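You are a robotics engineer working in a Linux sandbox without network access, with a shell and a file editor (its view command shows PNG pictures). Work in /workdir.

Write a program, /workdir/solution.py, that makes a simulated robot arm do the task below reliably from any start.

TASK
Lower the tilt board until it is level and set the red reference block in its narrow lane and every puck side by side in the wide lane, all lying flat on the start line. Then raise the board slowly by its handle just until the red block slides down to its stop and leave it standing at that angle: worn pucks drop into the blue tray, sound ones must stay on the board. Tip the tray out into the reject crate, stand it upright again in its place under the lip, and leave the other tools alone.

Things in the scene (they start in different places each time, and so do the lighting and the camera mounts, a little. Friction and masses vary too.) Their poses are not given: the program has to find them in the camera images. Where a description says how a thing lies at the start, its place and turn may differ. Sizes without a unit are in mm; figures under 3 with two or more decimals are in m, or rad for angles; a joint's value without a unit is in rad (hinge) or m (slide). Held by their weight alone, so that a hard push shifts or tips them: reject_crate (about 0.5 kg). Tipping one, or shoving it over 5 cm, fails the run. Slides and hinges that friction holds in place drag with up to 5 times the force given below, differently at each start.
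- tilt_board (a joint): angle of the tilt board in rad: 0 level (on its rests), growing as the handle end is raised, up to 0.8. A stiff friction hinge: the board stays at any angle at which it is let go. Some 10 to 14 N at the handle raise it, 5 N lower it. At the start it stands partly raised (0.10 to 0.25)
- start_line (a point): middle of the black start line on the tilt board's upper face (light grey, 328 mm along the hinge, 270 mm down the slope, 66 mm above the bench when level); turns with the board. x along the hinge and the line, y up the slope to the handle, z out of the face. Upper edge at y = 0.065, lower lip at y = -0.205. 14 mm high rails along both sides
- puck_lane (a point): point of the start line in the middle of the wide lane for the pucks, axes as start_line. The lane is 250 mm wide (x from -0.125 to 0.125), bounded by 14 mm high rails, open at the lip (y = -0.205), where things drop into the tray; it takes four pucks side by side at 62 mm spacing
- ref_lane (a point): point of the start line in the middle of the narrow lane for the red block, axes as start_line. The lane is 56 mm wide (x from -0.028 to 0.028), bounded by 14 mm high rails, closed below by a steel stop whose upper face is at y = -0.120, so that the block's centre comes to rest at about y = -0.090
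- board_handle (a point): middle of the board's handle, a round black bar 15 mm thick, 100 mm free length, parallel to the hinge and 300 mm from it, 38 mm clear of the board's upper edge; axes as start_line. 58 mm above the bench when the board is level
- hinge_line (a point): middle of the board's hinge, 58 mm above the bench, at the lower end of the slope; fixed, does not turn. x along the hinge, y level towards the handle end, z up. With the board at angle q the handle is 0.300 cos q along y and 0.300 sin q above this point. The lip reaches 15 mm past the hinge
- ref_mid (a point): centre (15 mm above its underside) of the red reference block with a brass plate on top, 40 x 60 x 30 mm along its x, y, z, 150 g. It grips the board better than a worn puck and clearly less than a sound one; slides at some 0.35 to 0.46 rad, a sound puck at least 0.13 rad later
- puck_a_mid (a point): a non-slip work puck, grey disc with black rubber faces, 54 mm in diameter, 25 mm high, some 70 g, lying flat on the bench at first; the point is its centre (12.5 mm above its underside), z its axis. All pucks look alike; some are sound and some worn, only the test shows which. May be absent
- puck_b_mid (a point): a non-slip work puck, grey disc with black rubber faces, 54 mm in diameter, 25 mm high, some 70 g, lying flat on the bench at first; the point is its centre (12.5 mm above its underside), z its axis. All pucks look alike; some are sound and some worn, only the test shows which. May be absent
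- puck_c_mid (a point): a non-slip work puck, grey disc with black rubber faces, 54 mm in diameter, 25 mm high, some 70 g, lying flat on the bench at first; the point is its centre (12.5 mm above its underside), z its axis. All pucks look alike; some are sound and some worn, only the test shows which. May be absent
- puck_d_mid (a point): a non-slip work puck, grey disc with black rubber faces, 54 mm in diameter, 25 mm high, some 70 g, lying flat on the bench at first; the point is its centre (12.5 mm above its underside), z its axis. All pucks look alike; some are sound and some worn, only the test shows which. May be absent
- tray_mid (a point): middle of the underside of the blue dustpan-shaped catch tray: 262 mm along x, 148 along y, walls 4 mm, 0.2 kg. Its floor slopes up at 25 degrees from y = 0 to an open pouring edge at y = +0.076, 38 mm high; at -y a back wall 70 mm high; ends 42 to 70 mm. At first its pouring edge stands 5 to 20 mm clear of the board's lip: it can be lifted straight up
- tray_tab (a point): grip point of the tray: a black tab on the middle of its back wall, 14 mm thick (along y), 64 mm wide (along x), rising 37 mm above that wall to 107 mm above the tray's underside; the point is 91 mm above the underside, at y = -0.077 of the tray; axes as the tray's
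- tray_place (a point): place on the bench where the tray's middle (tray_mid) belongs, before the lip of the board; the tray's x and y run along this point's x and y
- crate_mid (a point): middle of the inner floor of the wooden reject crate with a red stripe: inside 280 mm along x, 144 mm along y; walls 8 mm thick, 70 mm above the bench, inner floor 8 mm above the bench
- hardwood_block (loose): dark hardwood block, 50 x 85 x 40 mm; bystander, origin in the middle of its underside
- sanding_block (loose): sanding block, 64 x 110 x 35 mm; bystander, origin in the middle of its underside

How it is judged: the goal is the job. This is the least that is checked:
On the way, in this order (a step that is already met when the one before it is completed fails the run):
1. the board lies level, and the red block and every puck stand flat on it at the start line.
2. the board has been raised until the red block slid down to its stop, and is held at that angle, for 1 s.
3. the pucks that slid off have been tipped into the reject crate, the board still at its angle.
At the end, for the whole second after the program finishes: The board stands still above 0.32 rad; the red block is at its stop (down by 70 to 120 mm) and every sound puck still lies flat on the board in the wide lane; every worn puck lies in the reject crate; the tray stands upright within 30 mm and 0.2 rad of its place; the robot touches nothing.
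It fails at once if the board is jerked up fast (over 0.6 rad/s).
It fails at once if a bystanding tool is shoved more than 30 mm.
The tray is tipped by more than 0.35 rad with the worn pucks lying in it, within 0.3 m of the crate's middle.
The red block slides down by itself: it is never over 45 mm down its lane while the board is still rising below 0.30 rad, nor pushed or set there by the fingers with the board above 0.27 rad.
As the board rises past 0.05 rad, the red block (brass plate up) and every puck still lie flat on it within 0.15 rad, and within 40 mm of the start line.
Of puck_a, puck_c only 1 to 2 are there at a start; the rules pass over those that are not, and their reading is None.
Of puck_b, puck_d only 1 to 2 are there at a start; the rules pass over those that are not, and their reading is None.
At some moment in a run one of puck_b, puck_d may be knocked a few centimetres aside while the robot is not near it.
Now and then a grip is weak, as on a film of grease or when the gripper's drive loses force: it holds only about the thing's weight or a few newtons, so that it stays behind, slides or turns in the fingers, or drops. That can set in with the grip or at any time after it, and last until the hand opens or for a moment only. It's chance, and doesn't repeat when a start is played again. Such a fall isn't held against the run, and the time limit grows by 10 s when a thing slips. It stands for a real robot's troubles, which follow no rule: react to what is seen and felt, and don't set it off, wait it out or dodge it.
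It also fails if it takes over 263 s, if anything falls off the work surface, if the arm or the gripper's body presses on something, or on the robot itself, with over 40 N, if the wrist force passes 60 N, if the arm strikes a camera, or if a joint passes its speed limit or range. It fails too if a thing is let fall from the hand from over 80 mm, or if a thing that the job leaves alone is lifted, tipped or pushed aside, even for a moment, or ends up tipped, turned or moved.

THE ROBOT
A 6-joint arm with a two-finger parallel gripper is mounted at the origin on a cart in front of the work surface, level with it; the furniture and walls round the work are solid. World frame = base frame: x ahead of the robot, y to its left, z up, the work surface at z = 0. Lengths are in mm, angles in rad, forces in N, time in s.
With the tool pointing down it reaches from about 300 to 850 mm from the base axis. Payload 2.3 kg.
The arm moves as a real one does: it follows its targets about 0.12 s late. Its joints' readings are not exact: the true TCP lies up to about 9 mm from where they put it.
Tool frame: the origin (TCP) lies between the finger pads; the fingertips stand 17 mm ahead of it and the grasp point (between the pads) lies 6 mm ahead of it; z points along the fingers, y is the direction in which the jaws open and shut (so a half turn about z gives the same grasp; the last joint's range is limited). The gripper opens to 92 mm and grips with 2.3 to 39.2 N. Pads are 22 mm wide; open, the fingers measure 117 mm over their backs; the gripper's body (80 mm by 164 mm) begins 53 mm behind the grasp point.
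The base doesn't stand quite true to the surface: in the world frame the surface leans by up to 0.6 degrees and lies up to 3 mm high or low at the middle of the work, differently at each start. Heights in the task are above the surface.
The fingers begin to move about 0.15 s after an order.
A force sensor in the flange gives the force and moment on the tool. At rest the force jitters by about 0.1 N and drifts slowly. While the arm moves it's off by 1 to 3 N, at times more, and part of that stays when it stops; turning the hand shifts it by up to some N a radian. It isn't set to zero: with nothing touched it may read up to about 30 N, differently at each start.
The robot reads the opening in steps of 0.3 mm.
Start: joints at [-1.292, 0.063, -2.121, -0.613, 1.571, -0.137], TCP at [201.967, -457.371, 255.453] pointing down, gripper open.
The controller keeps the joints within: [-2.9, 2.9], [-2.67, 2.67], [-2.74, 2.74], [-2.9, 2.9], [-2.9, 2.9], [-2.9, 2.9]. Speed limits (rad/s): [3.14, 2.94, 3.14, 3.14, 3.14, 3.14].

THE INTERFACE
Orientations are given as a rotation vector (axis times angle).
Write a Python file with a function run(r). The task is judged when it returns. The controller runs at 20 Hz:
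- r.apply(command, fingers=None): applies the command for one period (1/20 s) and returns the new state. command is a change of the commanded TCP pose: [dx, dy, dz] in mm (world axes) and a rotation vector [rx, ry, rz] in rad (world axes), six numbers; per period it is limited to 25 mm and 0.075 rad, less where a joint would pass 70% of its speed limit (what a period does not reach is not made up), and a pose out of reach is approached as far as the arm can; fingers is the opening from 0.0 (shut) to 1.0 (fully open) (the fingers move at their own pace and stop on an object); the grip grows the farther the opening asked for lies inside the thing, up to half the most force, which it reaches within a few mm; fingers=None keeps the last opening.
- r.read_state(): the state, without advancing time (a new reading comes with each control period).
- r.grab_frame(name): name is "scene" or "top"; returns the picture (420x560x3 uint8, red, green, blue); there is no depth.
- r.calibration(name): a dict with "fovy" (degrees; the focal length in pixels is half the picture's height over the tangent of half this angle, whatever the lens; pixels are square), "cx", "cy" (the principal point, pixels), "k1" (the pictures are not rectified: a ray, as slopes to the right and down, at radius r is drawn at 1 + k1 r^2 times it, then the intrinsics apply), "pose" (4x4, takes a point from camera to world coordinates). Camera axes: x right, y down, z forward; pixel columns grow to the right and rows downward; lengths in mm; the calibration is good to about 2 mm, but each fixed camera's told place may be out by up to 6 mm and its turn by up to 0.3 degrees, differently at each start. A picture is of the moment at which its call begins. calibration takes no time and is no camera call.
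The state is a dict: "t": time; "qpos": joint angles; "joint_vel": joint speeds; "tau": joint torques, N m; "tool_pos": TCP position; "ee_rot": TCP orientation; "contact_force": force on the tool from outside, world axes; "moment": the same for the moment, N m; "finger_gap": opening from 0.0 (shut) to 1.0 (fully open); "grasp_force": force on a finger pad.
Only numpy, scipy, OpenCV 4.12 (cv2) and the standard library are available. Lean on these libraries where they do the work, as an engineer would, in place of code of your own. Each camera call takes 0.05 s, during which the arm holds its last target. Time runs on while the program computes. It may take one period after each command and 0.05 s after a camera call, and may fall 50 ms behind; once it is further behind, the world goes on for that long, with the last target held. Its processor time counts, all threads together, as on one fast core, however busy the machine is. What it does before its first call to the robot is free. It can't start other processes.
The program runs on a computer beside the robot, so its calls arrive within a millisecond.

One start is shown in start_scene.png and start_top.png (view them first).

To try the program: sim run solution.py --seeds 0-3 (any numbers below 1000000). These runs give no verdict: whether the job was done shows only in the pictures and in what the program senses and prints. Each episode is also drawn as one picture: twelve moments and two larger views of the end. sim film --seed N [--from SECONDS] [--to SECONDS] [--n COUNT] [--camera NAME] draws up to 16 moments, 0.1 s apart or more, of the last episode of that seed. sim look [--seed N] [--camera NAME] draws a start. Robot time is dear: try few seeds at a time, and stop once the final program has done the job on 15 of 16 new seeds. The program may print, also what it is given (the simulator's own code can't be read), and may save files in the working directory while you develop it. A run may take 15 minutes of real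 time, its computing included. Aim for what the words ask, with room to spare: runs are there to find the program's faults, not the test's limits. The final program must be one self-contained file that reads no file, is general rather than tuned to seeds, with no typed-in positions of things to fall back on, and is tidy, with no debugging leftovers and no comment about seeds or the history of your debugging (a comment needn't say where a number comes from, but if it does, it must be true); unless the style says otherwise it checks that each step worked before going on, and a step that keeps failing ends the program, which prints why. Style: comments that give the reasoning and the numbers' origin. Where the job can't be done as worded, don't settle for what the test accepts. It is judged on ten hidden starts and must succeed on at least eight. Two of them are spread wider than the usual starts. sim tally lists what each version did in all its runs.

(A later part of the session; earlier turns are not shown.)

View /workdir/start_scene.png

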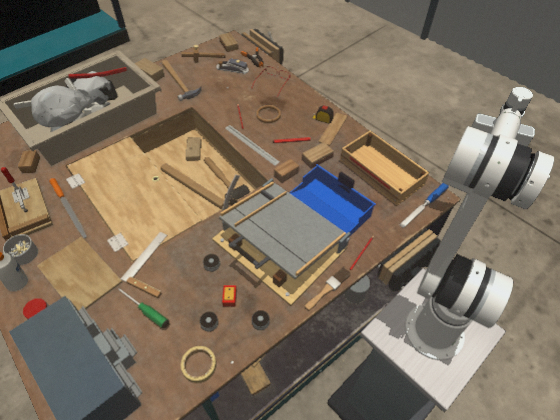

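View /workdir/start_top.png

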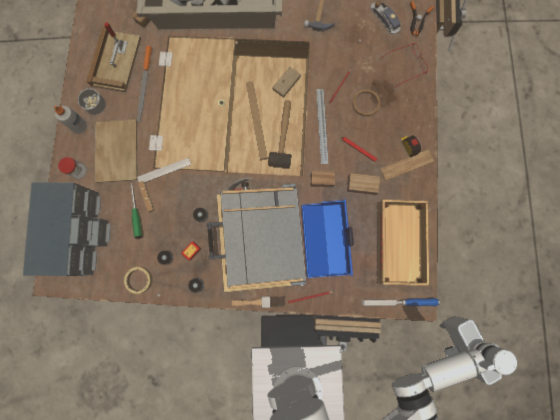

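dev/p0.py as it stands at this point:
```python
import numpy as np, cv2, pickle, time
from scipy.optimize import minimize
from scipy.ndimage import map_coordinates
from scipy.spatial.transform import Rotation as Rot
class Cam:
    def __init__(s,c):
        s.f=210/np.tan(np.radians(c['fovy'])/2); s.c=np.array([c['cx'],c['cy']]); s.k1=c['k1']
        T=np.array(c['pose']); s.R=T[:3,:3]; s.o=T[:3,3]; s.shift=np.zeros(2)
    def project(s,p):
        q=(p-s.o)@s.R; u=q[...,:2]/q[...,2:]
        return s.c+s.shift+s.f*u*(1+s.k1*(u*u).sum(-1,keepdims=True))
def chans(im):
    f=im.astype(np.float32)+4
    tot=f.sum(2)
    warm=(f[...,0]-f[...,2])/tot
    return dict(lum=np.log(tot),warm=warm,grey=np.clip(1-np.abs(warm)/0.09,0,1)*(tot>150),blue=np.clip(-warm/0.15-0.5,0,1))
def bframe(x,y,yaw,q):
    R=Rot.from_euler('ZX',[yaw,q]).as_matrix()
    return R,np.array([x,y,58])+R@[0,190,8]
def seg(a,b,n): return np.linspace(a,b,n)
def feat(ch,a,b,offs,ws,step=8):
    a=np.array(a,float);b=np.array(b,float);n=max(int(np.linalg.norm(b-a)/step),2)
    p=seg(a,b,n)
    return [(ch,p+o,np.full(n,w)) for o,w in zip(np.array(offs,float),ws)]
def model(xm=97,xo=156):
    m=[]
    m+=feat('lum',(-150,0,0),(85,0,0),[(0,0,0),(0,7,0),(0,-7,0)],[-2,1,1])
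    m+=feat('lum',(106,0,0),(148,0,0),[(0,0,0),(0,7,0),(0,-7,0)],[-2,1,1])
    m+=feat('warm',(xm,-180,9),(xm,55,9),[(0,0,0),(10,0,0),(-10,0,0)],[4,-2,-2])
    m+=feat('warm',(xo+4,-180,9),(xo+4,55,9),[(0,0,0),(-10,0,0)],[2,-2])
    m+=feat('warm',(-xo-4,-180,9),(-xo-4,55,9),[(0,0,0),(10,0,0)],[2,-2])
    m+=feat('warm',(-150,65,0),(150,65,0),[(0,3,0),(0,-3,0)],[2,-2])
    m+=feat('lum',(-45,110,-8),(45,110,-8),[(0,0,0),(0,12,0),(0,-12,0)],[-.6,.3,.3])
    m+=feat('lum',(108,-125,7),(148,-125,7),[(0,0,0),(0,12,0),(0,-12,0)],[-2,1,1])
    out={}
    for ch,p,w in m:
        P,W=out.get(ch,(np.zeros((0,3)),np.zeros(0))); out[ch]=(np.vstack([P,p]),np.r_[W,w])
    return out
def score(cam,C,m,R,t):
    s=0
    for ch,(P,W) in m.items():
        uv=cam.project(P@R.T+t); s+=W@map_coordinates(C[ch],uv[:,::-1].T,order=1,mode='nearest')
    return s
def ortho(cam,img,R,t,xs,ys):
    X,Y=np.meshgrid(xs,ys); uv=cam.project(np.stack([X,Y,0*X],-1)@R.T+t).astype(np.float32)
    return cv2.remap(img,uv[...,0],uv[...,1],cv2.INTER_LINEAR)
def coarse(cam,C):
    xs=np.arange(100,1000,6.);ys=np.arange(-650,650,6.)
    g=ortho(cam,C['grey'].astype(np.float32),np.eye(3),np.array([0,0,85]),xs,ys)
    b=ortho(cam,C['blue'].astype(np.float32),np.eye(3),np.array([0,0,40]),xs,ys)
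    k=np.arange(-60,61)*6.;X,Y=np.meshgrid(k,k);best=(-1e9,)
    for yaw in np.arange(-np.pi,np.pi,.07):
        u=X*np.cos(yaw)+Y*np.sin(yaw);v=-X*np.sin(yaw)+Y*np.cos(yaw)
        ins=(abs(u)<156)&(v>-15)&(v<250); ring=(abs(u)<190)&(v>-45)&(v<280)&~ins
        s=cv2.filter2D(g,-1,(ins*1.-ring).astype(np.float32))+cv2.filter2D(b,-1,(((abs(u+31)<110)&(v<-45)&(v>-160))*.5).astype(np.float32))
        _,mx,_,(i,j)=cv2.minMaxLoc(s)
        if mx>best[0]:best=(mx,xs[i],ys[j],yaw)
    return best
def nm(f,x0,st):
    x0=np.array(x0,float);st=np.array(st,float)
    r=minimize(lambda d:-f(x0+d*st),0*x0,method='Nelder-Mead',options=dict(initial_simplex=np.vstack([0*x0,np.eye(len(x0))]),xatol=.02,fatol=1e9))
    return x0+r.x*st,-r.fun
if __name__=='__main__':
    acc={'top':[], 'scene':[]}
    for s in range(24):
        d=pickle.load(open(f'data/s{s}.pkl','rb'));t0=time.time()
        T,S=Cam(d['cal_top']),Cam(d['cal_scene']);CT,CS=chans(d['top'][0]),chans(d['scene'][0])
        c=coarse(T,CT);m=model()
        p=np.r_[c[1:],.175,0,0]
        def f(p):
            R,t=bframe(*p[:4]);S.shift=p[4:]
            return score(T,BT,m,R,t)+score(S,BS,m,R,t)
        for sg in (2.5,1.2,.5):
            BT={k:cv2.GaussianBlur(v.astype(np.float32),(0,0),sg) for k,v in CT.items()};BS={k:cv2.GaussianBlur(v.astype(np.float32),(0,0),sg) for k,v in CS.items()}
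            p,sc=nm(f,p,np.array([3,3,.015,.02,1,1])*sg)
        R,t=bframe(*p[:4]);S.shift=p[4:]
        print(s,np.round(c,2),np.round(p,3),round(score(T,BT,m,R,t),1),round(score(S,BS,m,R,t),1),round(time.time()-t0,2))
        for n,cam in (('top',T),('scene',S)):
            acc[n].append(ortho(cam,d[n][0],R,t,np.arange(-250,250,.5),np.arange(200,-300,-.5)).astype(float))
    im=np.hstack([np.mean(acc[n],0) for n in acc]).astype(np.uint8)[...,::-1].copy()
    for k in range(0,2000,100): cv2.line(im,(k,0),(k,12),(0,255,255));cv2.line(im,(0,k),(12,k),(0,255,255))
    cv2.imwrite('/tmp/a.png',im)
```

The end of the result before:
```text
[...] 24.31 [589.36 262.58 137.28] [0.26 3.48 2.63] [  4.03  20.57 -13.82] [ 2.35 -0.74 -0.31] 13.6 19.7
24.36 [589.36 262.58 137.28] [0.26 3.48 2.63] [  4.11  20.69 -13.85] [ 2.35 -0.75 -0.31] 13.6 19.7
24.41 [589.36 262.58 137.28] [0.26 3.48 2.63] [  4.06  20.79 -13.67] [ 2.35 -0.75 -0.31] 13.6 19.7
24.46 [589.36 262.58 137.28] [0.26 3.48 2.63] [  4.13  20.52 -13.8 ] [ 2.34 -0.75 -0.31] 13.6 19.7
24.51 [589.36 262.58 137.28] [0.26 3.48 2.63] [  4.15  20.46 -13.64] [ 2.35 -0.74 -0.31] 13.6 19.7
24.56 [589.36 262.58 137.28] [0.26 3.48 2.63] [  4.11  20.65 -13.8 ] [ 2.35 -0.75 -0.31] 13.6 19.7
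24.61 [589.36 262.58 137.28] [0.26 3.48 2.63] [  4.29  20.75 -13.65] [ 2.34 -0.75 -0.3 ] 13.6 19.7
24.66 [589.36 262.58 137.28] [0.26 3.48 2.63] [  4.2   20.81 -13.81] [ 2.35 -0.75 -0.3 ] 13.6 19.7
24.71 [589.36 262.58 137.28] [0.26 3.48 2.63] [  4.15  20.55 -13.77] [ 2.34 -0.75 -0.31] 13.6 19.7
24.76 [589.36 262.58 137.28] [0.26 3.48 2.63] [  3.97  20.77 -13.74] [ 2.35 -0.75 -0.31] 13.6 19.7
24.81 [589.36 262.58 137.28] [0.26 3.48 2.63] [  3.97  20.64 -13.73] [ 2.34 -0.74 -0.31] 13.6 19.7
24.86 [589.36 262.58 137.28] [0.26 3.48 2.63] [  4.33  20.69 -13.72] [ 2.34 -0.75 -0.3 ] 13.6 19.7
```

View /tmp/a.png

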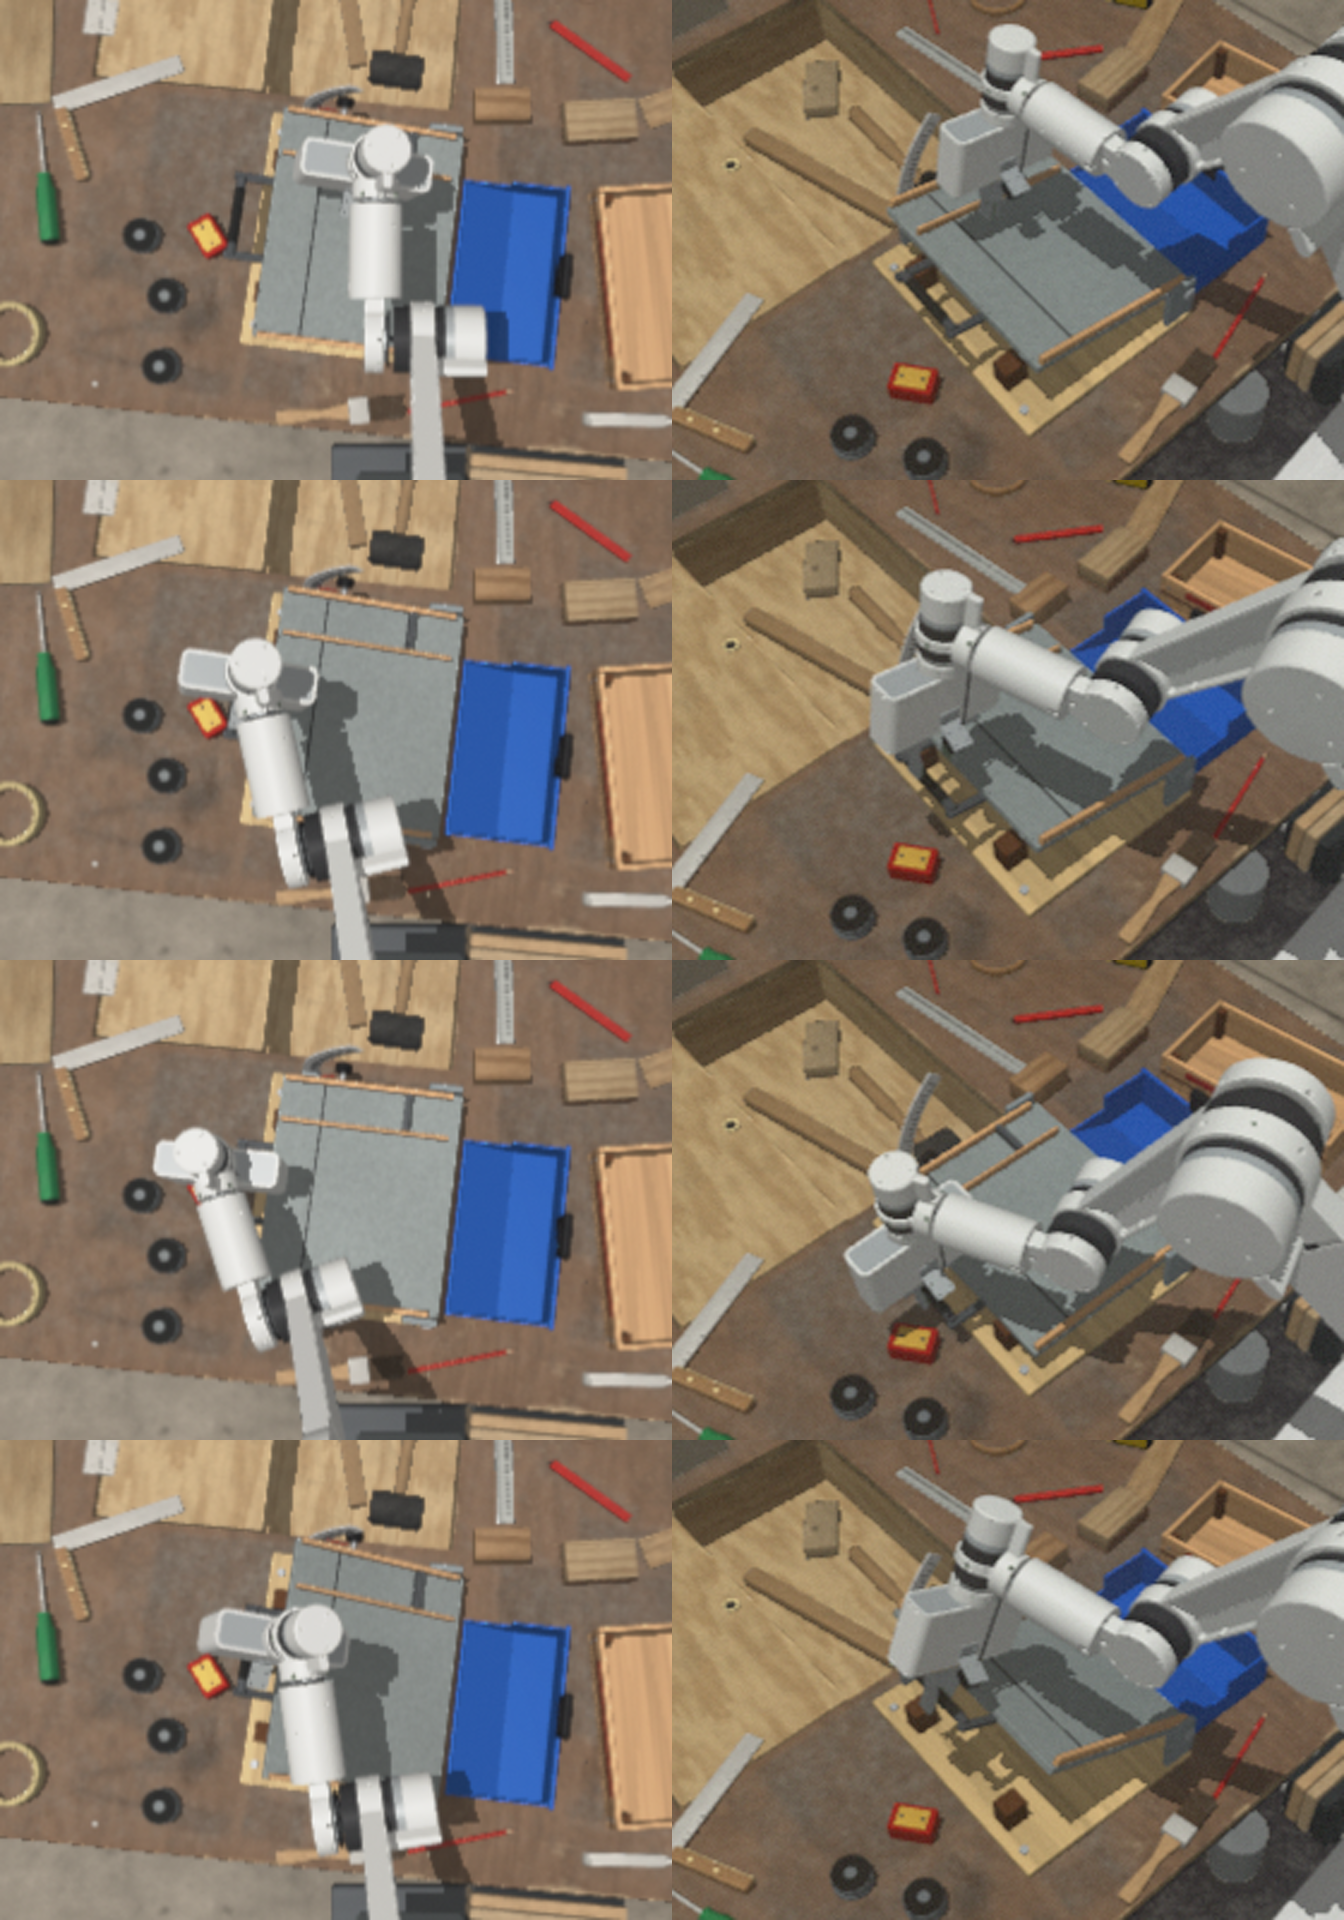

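```bash
cd /workdir; cat > dev/part1.py <<'E'
"""Tilt-board slip test: level the board, load it, raise it until the reference
block slides, and pour the pucks that slid off into the reject crate.

The top camera finds things; the scene camera adds the heights. Cameras and arm
disagree by a centimetre or so, so the arm first feels for the board and carries
that offset to everything else it sees. Every step ends with a look, and what
the look shows decides the next step, which also covers slips and knocks.

Lengths are in mm, angles in rad, forces in N. Sizes are from the task text
unless a comment says otherwise.
"""
from dataclasses import dataclass

import cv2
import numpy as np
from scipy.ndimage import map_coordinates, maximum_filter
from scipy.optimize import minimize
from scipy.spatial.transform import Rotation

DT = 0.05
UP = np.array([0.0, 0.0, 1.0])

# Board, in the start line's frame (x along the hinge, y up the slope, z out of the face).
HINGE_HEIGHT, FACE_HEIGHT = 58.0, 66.0
HINGE = np.array([0.0, -190.0, -8.0])     # the lip (y = -205) reaches 15 past it
HANDLE = np.array([0.0, 110.0, -8.0])     # 300 from the hinge
HALF_BOARD, UPPER_EDGE, LIP = 164.0, 65.0, -205.0
# Across the board, measured in the pictures: rail 8, wide lane 250, rail 6, narrow lane 56, rail 8.
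PUCK_LANE, MID_RAIL, REF_LANE = -31.0, 97.0, 128.0
RAIL_HEIGHT = 14.0
QUADRANT_X = 170.0                        # an arc some 250 high stands here (pictures)
BLOCK_AT_STOP = -90.0

PUCK_RADIUS, PUCK_HEIGHT = 27.0, 25.0
BLOCK_SIZE = np.array([40.0, 60.0, 30.0])
TAB = np.array([0.0, -77.0, 91.0])
POUR_EDGE = np.array([0.0, 76.0, 38.0])
CRATE_HEIGHT = 70.0
REACH = (250.0, 900.0)                    # the arm's reach, and 50 to spare either way


class Failure(Exception):
    """A step cannot be done; the message says why."""


# ---------------------------------------------------------------- geometry

def wrap(angle, period=2 * np.pi):
    return (angle + period / 2) % period - period / 2


@dataclass
class Frame:
    """A rigid pose: origin, and yaw, pitch, roll about z, y, x in that order."""
    origin: np.ndarray
    angles: tuple

    def __post_init__(self):
        self.origin = np.array(self.origin, float)
        self.angles = np.array(self.angles, float)
        self.axes = Rotation.from_euler("ZYX", self.angles).as_matrix()
        self.yaw = self.angles[0]

    def world(self, points):
        return np.asarray(points, float) @ self.axes.T + self.origin

    def local(self, points):
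        return (np.asarray(points, float) - self.origin) @ self.axes


def pivoted(point, local, angles):
    """The frame with these angles whose point `local` lies at `point`."""
    return Frame(point - Frame(np.zeros(3), angles).world(local), angles)


def board_frame(x, y, yaw, tilt):
    """The start line's frame, for the hinge's middle at (x, y)."""
    return pivoted(np.array([x, y, HINGE_HEIGHT]), HINGE, (yaw, 0.0, tilt))


def grid(xs, ys, zs):
    return np.stack(np.meshgrid(xs, ys, zs), -1).reshape(-1, 3).astype(float)


def in_reach(point):
    return (REACH[0] < np.hypot(point[..., 0], point[..., 1])) & \
           (np.hypot(point[..., 0], point[..., 1]) < REACH[1]) & (point[..., 0] > 0)


# Corners whose convex hull is the thing's outline.
BLOCK_CORNERS = grid([-20, 20], [-30, 30], [0, 30])
CRATE_CORNERS = grid([-148, 148], [-80, 80], [0, CRATE_HEIGHT])
TRAY_CORNERS = np.vstack([grid([-131, 131], [76], [0, 42]), grid([-131, 131], [-74, 0], [0, 70])])


# ---------------------------------------------------------------- vision

class Camera:
    def __init__(self, calibration):
        self.focal = 210 / np.tan(np.radians(calibration["fovy"]) / 2)
        self.centre = np.array([calibration["cx"], calibration["cy"]])
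        self.k1 = calibration["k1"]
        pose = np.array(calibration["pose"])
        self.axes, self.origin = pose[:3, :3], pose[:3, 3]
        self.shift = np.zeros(2)          # pixels; makes this camera agree with the top one

    def project(self, points):
        p = (points - self.origin) @ self.axes
        slope = p[..., :2] / p[..., 2:]
        stretch = 1 + self.k1 * (slope ** 2).sum(-1, keepdims=True)
        return self.centre + self.shift + self.focal * slope * stretch

    def hit(self, pixel, point, normal=UP):
        """Where the ray of a pixel meets the plane through `point`."""
        drawn = (np.asarray(pixel, float) - self.centre - self.shift) / self.focal
        slope = cv2.undistortPoints(drawn.reshape(1, 1, 2), np.eye(3), np.array([self.k1, 0, 0, 0]))
        ray = self.axes @ np.append(slope.ravel(), 1.0)
        return self.origin + ray * ((point - self.origin) @ normal) / (ray @ normal)


class Picture:
    """A camera picture as colour ratios, which shadows and lighting change little.

    The ramps lie between values read from the pictures: the bench is a dull brown, the
    board neutral, and tray, crate and block are each far more saturated than either."""

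    def __init__(self, camera, image):
        self.camera = camera
        red, green, blue = cv2.split(image.astype(np.float32) + 4)
        total = red + green + blue
        warm = (red - blue) / total
        self.maps = {
            "light": np.log(total),
            "warm": warm,
            "grey": np.clip(1 - np.abs(warm) / 0.09, 0, 1) * (total > 150),
            "blue": np.clip((-warm - 0.05) / 0.15, 0, 1),
            "wood": np.clip(((green - blue) / total - 0.06) / 0.05, 0, 1),
            "red": np.clip(((red - green) / red - 0.3) / 0.3, 0, 1),
        }
        self.blurred = {}

    def at_pixels(self, name, pixels, blur=0.5):
        if (name, blur) not in self.blurred:
            self.blurred[name, blur] = cv2.GaussianBlur(self.maps[name], (0, 0), blur)
        rows_cols = np.moveaxis(pixels[..., ::-1], -1, 0)
        return map_coordinates(self.blurred[name, blur], rows_cols, order=1, mode="nearest")

    def at(self, name, points, blur=0.5):
        return self.at_pixels(name, self.camera.project(points), blur)

    def outline_contrast(self, name, corners, blur=0.5):
        """Mean step of a colour across the outline of a convex thing: 1 is a perfect fit."""
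        hull = cv2.convexHull(self.camera.project(corners).astype(np.float32))[:, 0].astype(float)
        sides = np.roll(hull, -1, 0) - hull
        lengths = np.linalg.norm(sides, axis=1) + 1e-9
        inward = (sides[:, ::-1] * [-1, 1] / lengths[:, None])[:, None] * (0.6 + blur)
        points = hull[:, None] + sides[:, None] * np.linspace(0.03, 0.97, 24)[:, None]
        step = self.at_pixels(name, points + inward, blur) - self.at_pixels(name, points - inward, blur)
        return step.mean(1) @ lengths / lengths.sum()


def climb(score, start, steps, blurs=(2.5, 1.2, 0.5)):
    """Maximise score(params, blur) from coarse to fine; returns the params and their score."""
    params, n = np.array(start, float), len(start)
    for blur in blurs:
        scale = np.array(steps) * blur
        best = minimize(lambda d: -score(params + d * scale, blur), np.zeros(n), method="Nelder-Mead",
                        options={"initial_simplex": np.vstack([np.zeros(n), np.eye(n)]),
                                 "xatol": 0.03, "fatol": np.inf})
        params = params + best.x * scale
    return params, -best.fun


def search(picture, patterns, period):
    """Coarse (x, y, yaw) of a thing anywhere in reach, by matching on an 8 mm map of the bench.

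    Each pattern is (colour, height, weight as a function of the thing's own x and y)."""
    xs, ys = np.arange(0, REACH[1] + 200, 8.0), np.arange(-REACH[1], REACH[1], 8.0)
    cells = grid(xs, ys, [0]).reshape(len(ys), len(xs), 3)
    maps = [picture.at(name, cells + height * UP, 1.2) for name, height, _ in patterns]
    u, v = np.meshgrid(np.arange(-44, 45) * 8.0, np.arange(-44, 45) * 8.0)
    allowed, found = in_reach(cells), []
    for yaw in np.arange(-period / 2, period / 2, 0.08):
        x, y = u * np.cos(yaw) + v * np.sin(yaw), v * np.cos(yaw) - u * np.sin(yaw)
        match = allowed * sum(cv2.filter2D(m, -1, weight(x, y).astype(np.float32))
                              for m, (_, _, weight) in zip(maps, patterns))
        cell = np.unravel_index(match.argmax(), match.shape)
        found.append((match[cell], *cells[cell][:2], yaw))
    return max(found)[1:]


def patch(x, y, half_x, half_y, rim):
    """Weight +1 on a rectangle and -1 on a rim around it."""
    inside = (abs(x) < half_x) & (abs(y) < half_y)
    return 2.0 * inside - ((abs(x) < half_x + rim) & (abs(y) < half_y + rim))


def board_features():
    """Points on the board with weights whose sum over the picture peaks at the true pose."""
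    dark, warm_ridge, warm_step = (-2, 1, 1), (4, -2, -2), (2, -2)
    lines = [  # colour, from, to, offset across, weights at 0, +offset, -offset
        ("light", (-150, 0, 0), (85, 0, 0), (0, 7, 0), dark),                   # start line
        ("light", (106, 0, 0), (148, 0, 0), (0, 7, 0), dark),
        ("light", (108, -125, 7), (148, -125, 7), (0, 12, 0), dark),            # stop
        ("light", (-45, 110, -8), (45, 110, -8), (0, 12, 0), (-0.6, 0.3, 0.3)),  # handle
        ("warm", (MID_RAIL, -180, 9), (MID_RAIL, 55, 9), (10, 0, 0), warm_ridge),
        ("warm", (160, -180, 9), (160, 55, 9), (-10, 0, 0), warm_step),         # side rails
        ("warm", (-160, -180, 9), (-160, 55, 9), (10, 0, 0), warm_step),
        ("warm", (-150, 68, 0), (150, 68, 0), (0, -6, 0), warm_step),           # upper edge
    ]
    features = {"light": [], "warm": []}
    for name, a, b, offset, weights in lines:
        along = np.linspace(a, b, int(np.linalg.norm(np.subtract(b, a)) / 8))
        for side, weight in zip((0, 1, -1), weights):
            features[name] += [(*p, weight) for p in along + side * np.array(offset)]
    return {name: np.array(rows) for name, rows in features.items()}


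BOARD_FEATURES = board_features()


def board_score(pictures, board, blur):
    return sum(rows[:, 3] @ picture.at(name, board.world(rows[:, :3]), blur)
               for picture in pictures for name, rows in BOARD_FEATURES.items())


def find_board(top, scene):
    """The hinge's (x, y, yaw) and the tilt. Also lines the scene camera up with the top one."""
    # A grey rectangle with something blue before its lip; x, y count from the hinge.
    x, y, yaw = search(top, [
        ("grey", 85, lambda x, y: patch(x, y - 118, 156, 132, 32)),
        ("blue", 40, lambda x, y: 0.5 * patch(x - PUCK_LANE, y + 102, 110, 58, 0))], 2 * np.pi)

    def score(p, blur):
        scene.camera.shift = p[4:]
        return board_score((top, scene), board_frame(*p[:4]), blur)

    fits = [climb(score, [x, y, yaw, tilt, 0, 0], [3, 3, 0.015, 0.02, 1, 1]) for tilt in (0.12, 0.23)]
    params, quality = max(fits, key=lambda fit: fit[1])
    scene.camera.shift = params[4:]
    if quality < 60:                      # a true fit scores 110 to 140
        raise Failure("the tilt board is not to be seen")
    return params[:3], params[3]


def find_tilt(pictures, hinge):
    tilts = np.arange(-0.04, 0.8, 0.004)
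    return tilts[np.argmax([board_score(pictures, board_frame(*hinge, q), 0.8) for q in tilts])]


def fit_standing(picture, colour, corners, start, height=0.0, blurs=(2.5, 1.2, 0.5)):
    """Fit the outline of a thing that stands upright; returns its frame and the fit's quality."""
    def frame(p):
        return Frame([p[0], p[1], height], (p[2], 0, 0))

    turn = 3 / np.abs(corners).max()
    params, quality = climb(lambda p, blur: picture.outline_contrast(colour, frame(p).world(corners), blur),
                            start, [3, 3, turn], blurs)
    return frame(params), quality


def find_crate(top, board_yaw):
    start = search(top, [("wood", 50, lambda x, y: patch(x, y, 150, 84, 24))], np.pi)
    crate, quality = fit_standing(top, "wood", CRATE_CORNERS, start)
    if quality < 0.25:
        raise Failure("the reject crate is not to be seen")
    # The crate is the same both ways round: take the turn that is nearer the tray's.
    return Frame(crate.origin, (board_yaw + wrap(crate.yaw - board_yaw, np.pi), 0, 0))


def find_hubs(top):
    """Pixels of the pucks' centres: a light hub in a ring that is black all round.

    At some 3.6 mm a pixel the hub is 2 pixels in radius and the puck 7.5."""
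    light = top.maps["light"]
    u, v = np.meshgrid(np.arange(-7, 8), np.arange(-7, 8))
    radius, sector = np.hypot(u, v), np.round(np.arctan2(v, u) / (np.pi / 4)) % 8

    def mean_over(mask):
        return cv2.filter2D(light, -1, (mask / mask.sum()).astype(np.float32))

    sectors = np.array([mean_over((radius > 3.5) & (radius < 5.9) & (sector == k)) for k in range(8)])
    ring = sectors.max(0)
    contrast = mean_over(radius < 1.5) - ring
    peaks = (contrast == maximum_filter(contrast, 9)) & (contrast > 0.35) & (ring < np.median(light) - 0.3)
    hubs = []
    for row, col in zip(*np.nonzero(peaks[7:-7, 7:-7])):
        window = np.exp(light[row:row + 15, col:col + 15])
        weight = np.clip(window - 1.15 * np.exp(ring[row + 7, col + 7]), 0, None) * (radius < 3.7)
        hubs.append(np.array([col + 7, row + 7]) + [np.average(u, weights=weight), np.average(v, weights=weight)])
    return hubs


def red_patches(top):
    """Smallest rectangles round the red patches that are about as big as the block."""
    mask = cv2.morphologyEx((top.maps["red"] > 0.5).astype(np.uint8), cv2.MORPH_CLOSE, np.ones((3, 3)))
    contours, _ = cv2.findContours(mask, cv2.RETR_EXTERNAL, cv2.CHAIN_APPROX_NONE)
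    boxes = [cv2.minAreaRect(contour) for contour in contours]
    return [box for box in boxes if 6 < min(box[1]) and max(box[1]) < 24]


@dataclass
class Thing:
    """A puck or the block; the frame's origin is the middle of its underside."""
    frame: Frame
    is_block: bool
    on_board: bool


def locate(camera, pixel, height, board):
    """The underside of a thing whose point at `height` is seen at `pixel`, and if it is on the board."""
    normal = board.axes[:, 2]
    point = camera.hit(pixel, board.origin + height * normal, normal) - height * normal
    x, y, _ = board.local(point)
    if abs(x) < HALF_BOARD and LIP < y < UPPER_EDGE:
        return point, True
    return camera.hit(pixel, height * UP) - height * UP, False


def find_pucks(top, board):
    places = [locate(top.camera, hub, PUCK_HEIGHT, board) for hub in find_hubs(top)]
    return [Thing(Frame(point, (0, 0, 0)), False, on_board) for point, on_board in places if in_reach(point)]


def find_block(top, board):
    """The red block, if it lies brass plate up on the bench or on the level board."""
    fits = []
    for box in red_patches(top):
        point, on_board = locate(top.camera, box[0], BLOCK_SIZE[2] / 2, board)
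        if not in_reach(point):
            continue
        a, b, c = (top.camera.hit(corner, point) for corner in cv2.boxPoints(box)[:3])
        for side in (a - b, c - b):
            start = [point[0], point[1], np.arctan2(side[1], side[0])]
            frame, quality = fit_standing(top, "red", BLOCK_CORNERS, start, point[2], (0.8, 0.5))
            plate = frame.world(grid([-6, 6], [-8, 0, 8], [30]))
            if quality > 0.3 and top.at("wood", plate).mean() > 0.6 > top.at("red", plate).mean():
                fits.append((quality, Thing(frame, True, on_board)))
    return max(fits, key=lambda fit: fit[0])[1] if fits else None
E
cat > dev/t1.py <<'E'
exec(open('dev/part1.py').read())
import pickle,time
np.set_printoptions(precision=2,suppress=True,linewidth=200)
acc=[[],[],[]]
for s in range(24):
    d=pickle.load(open(f'data/s{s}.pkl','rb'));t0=time.time()
    top=Picture(Camera(d['cal_top']),d['top'][0]);sc=Picture(Camera(d['cal_scene']),d['scene'][0])
    h,q=find_board(top,sc);B=board_frame(*h,q);L=board_frame(*h,0)
    cr=find_crate(top,h[2]);cq=top.outline_contrast('wood',cr.world(CRATE_CORNERS))
    st=search(top,[('blue',40,lambda x,y:patch(x,y,131,76,24))],np.pi)
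    tr,tq=fit_standing(top,'blue',TRAY_CORNERS,st)
    P=find_pucks(top,B);b=find_block(top,B)
    print(s,round(q,3),round(find_tilt((top,sc),h),3),'crate',L.local(cr.origin)[:2],round(cr.yaw,2),round(cq,2),'tray',L.local(tr.origin)[:2],round(tr.yaw-h[2],3),round(tq,2),'blk',L.local(b.frame.origin)[:2],round(top.outline_contrast('red',b.frame.world(BLOCK_CORNERS)),2),len(find_hubs(top)),[L.local(p.frame.origin)[:2].round().tolist() for p in P],round(time.time()-t0,1))
    for a,F,z,k in ((acc[0],tr,42,.5),(acc[1],cr,70,.5),(acc[2],b.frame,30,.125)):
        g=grid(np.arange(-350,350)*k,np.arange(250,-250,-1)*k,[z]).reshape(500,700,3)
        uv=top.camera.project(F.world(g)).astype(np.float32);a.append(cv2.remap(d['top'][0],uv[...,0],uv[...,1],cv2.INTER_CUBIC))
ims=[np.mean(a,0).astype(np.uint8)[...,::-1].copy() for a in acc]
for im,(a,b) in zip(ims,((262,152),(296,160),(160,240))):cv2.rectangle(im,(350-a,250-b),(350+a,250+b),(0,255,0))
cv2.imwrite('/tmp/a.png',np.hstack(ims))
E
python3 dev/t1.py
```

View /tmp/a.png

```text
0 0.221 0.22 crate [ -20.4  -517.08] 0.07 0.37 tray [ -27.84 -294.69] 0.001 0.77 blk [-24.69 161.16] 0.68 3 [[-36.0, 264.0], [-123.0, 212.0], [-228.0, 204.0]] 3.1
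1 0.106 0.104 crate [ -34.5  -505.47] 0.09 0.69 tray [ -31.27 -292.99] -0.011 0.85 blk [-14.78 300.49] 0.67 2 [[-105.0, 383.0], [-126.0, 188.0]] 3.1
2 0.122 0.124 crate [  13.79 -518.75] 0.02 0.62 tray [ -30.43 -299.19] 0.031 0.77 blk [-183.65  308.39] 0.71 3 [[58.0, 190.0], [-28.0, 282.0], [-149.0, 383.0]] 2.7
3 0.105 0.104 crate [ -69.51 -566.5 ] -0.02 0.4 tray [ -32.66 -295.9 ] 0.013 0.81 blk [-150.89  241.5 ] 0.72 3 [[-12.0, 219.0], [-40.0, 351.0], [-120.0, 148.0]] 3.0
4 0.167 0.168 crate [ -15.49 -511.8 ] -0.0 0.49 tray [ -28.82 -296.79] 0.018 0.85 blk [-111.61  153.76] 0.78 3 [[-27.0, 288.0], [-175.0, 389.0], [-179.0, 274.0]] 2.9
5 0.117 0.116 crate [ -40.6  -501.31] 0.09 0.55 tray [ -32.29 -294.16] -0.025 0.82 blk [-26.21 330.72] 0.57 4 [[-2.0, 174.0], [-106.0, 218.0], [-119.0, 338.0], [-215.0, 225.0]] 2.9
6 0.233 0.232 crate [ -41.99 -509.8 ] 0.06 0.3 tray [ -31.58 -295.87] -0.014 0.78 blk [-67.89 246.15] 0.63 3 [[-14.0, 154.0], [-56.0, 351.0], [-169.0, 190.0]] 3.2
7 0.201 0.2 crate [  26.7  -505.45] -0.08 0.56 tray [ -35.06 -295.43] -0.006 0.85 blk [-37.12 340.44] 0.75 2 [[-131.0, 439.0], [-139.0, 352.0]] 2.3
8 0.135 0.132 crate [-108.13 -516.99] -0.1 0.62 tray [ -31.61 -294.1 ] -0.019 0.83 blk [-91.83 175.66] 0.73 4 [[-8.0, 283.0], [-78.0, 348.0], [-148.0, 274.0], [-171.0, 186.0]] 2.8
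9 0.113 0.112 crate [-104.1  -521.37] 0.01 0.47 tray [ -27.04 -294.65] 0.022 0.81 blk [-58.83 203.03] 0.71 3 [[31.0, 176.0], [-17.0, 292.0], [-111.0, 262.0]] 2.7
10 0.183 0.18 crate [ -24.84 -585.81] 0.02 0.5 tray [ -36.8  -293.29] -0.005 0.77 blk [-149.68  195.43] 0.57 2 [[-66.0, 166.0], [-80.0, 266.0]] 2.1
11 0.082 0.08 crate [ -20.37 -542.76] -0.03 0.52 tray [ -35.53 -295.33] -0.005 0.82 blk [-21.89 177.96] 0.72 3 [[-34.0, 286.0], [-103.0, 378.0], [-113.0, 180.0]] 2.3
12 0.143 0.144 crate [  -7.99 -528.3 ] -0.09 0.41 tray [ -34.84 -294.95] 0.024 0.81 blk [-176.97  420.81] 0.67 3 [[8.0, 182.0], [-79.0, 276.0], [-182.0, 166.0]] 2.8
13 0.111 0.108 crate [ -12.36 -524.55] -0.09 0.49 tray [ -27.45 -295.41] 0.025 0.8 blk [-181.15  350.11] 0.62 3 [[1.0, 233.0], [-30.0, 326.0], [-77.0, 149.0]] 2.6
14 0.188 0.188 crate [-119.3  -530.52] 0.03 0.52 tray [ -30.6  -294.47] 0.001 0.84 blk [ -8.01 323.49] 0.68 4 [[-69.0, 239.0], [-105.0, 161.0], [-158.0, 294.0], [-347.0, -320.0]] 2.9
15 0.198 0.196 crate [  17.01 -529.81] 0.01 0.36 tray [ -36.29 -293.19] -0.002 0.77 blk [-150.37  180.47] 0.64 2 [[-24.0, 231.0], [-173.0, 295.0]] 2.3
16 0.184 0.184 crate [   8.86 -492.8 ] -0.07 0.61 tray [ -38.57 -294.1 ] -0.025 0.84 blk [-24.59 296.69] 0.67 4 [[-27.0, 203.0], [-112.0, 357.0], [-129.0, 232.0], [-204.0, 156.0]] 2.9
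17 0.161 0.16 crate [ -17.63 -510.67] -0.1 0.44 tray [ -29.66 -296.71] 0.006 0.8 blk [-23.57 164.11] 0.68 2 [[0.0, 299.0], [-180.0, 178.0]] 2.7
18 0.242 0.24 crate [  20.57 -578.11] -0.09 0.55 tray [ -30.88 -291.42] 0.01 0.81 blk [-189.12  313.38] 0.66 4 [[20.0, 148.0], [-52.0, 269.0], [-63.0, 162.0], [-179.0, 175.0]] 2.4
19 0.229 0.228 crate [ -24.7  -496.53] -0.06 0.42 tray [ -28.68 -291.48] 0.02 0.8 blk [-13.61 293.92] 0.55 3 [[-95.0, 186.0], [-129.0, 377.0], [-133.0, 288.0]] 2.5
20 0.145 0.144 crate [ -30.7  -535.83] -0.04 0.33 tray [ -34.99 -300.84] 0.017 0.77 blk [-140.24  189.58] 0.69 4 [[44.0, 163.0], [-11.0, 282.0], [-62.0, 194.0], [-102.0, 290.0]] 3.2
21 0.196 0.196 crate [ -26.57 -560.03] 0.1 0.37 tray [ -28.35 -297.76] 0.025 0.78 blk [  8.87 154.44] 0.37 2 [[-77.0, 165.0], [-172.0, 162.0]] 2.9
22 0.173 0.172 crate [  -4.23 -497.83] -0.01 0.52 tray [ -32.12 -294.83] 0.001 0.83 blk [-83.42 316.71] 0.64 2 [[-5.0, 160.0], [-214.0, 237.0]] 2.7
23 0.177 0.176 crate [  -3.06 -493.22] -0.09 0.7 tray [ -27.15 -300.29] 0.014 0.82 blk [-203.66  362.84] 0.68 2 [[-42.0, 328.0], [-106.0, 269.0]] 2.9
```

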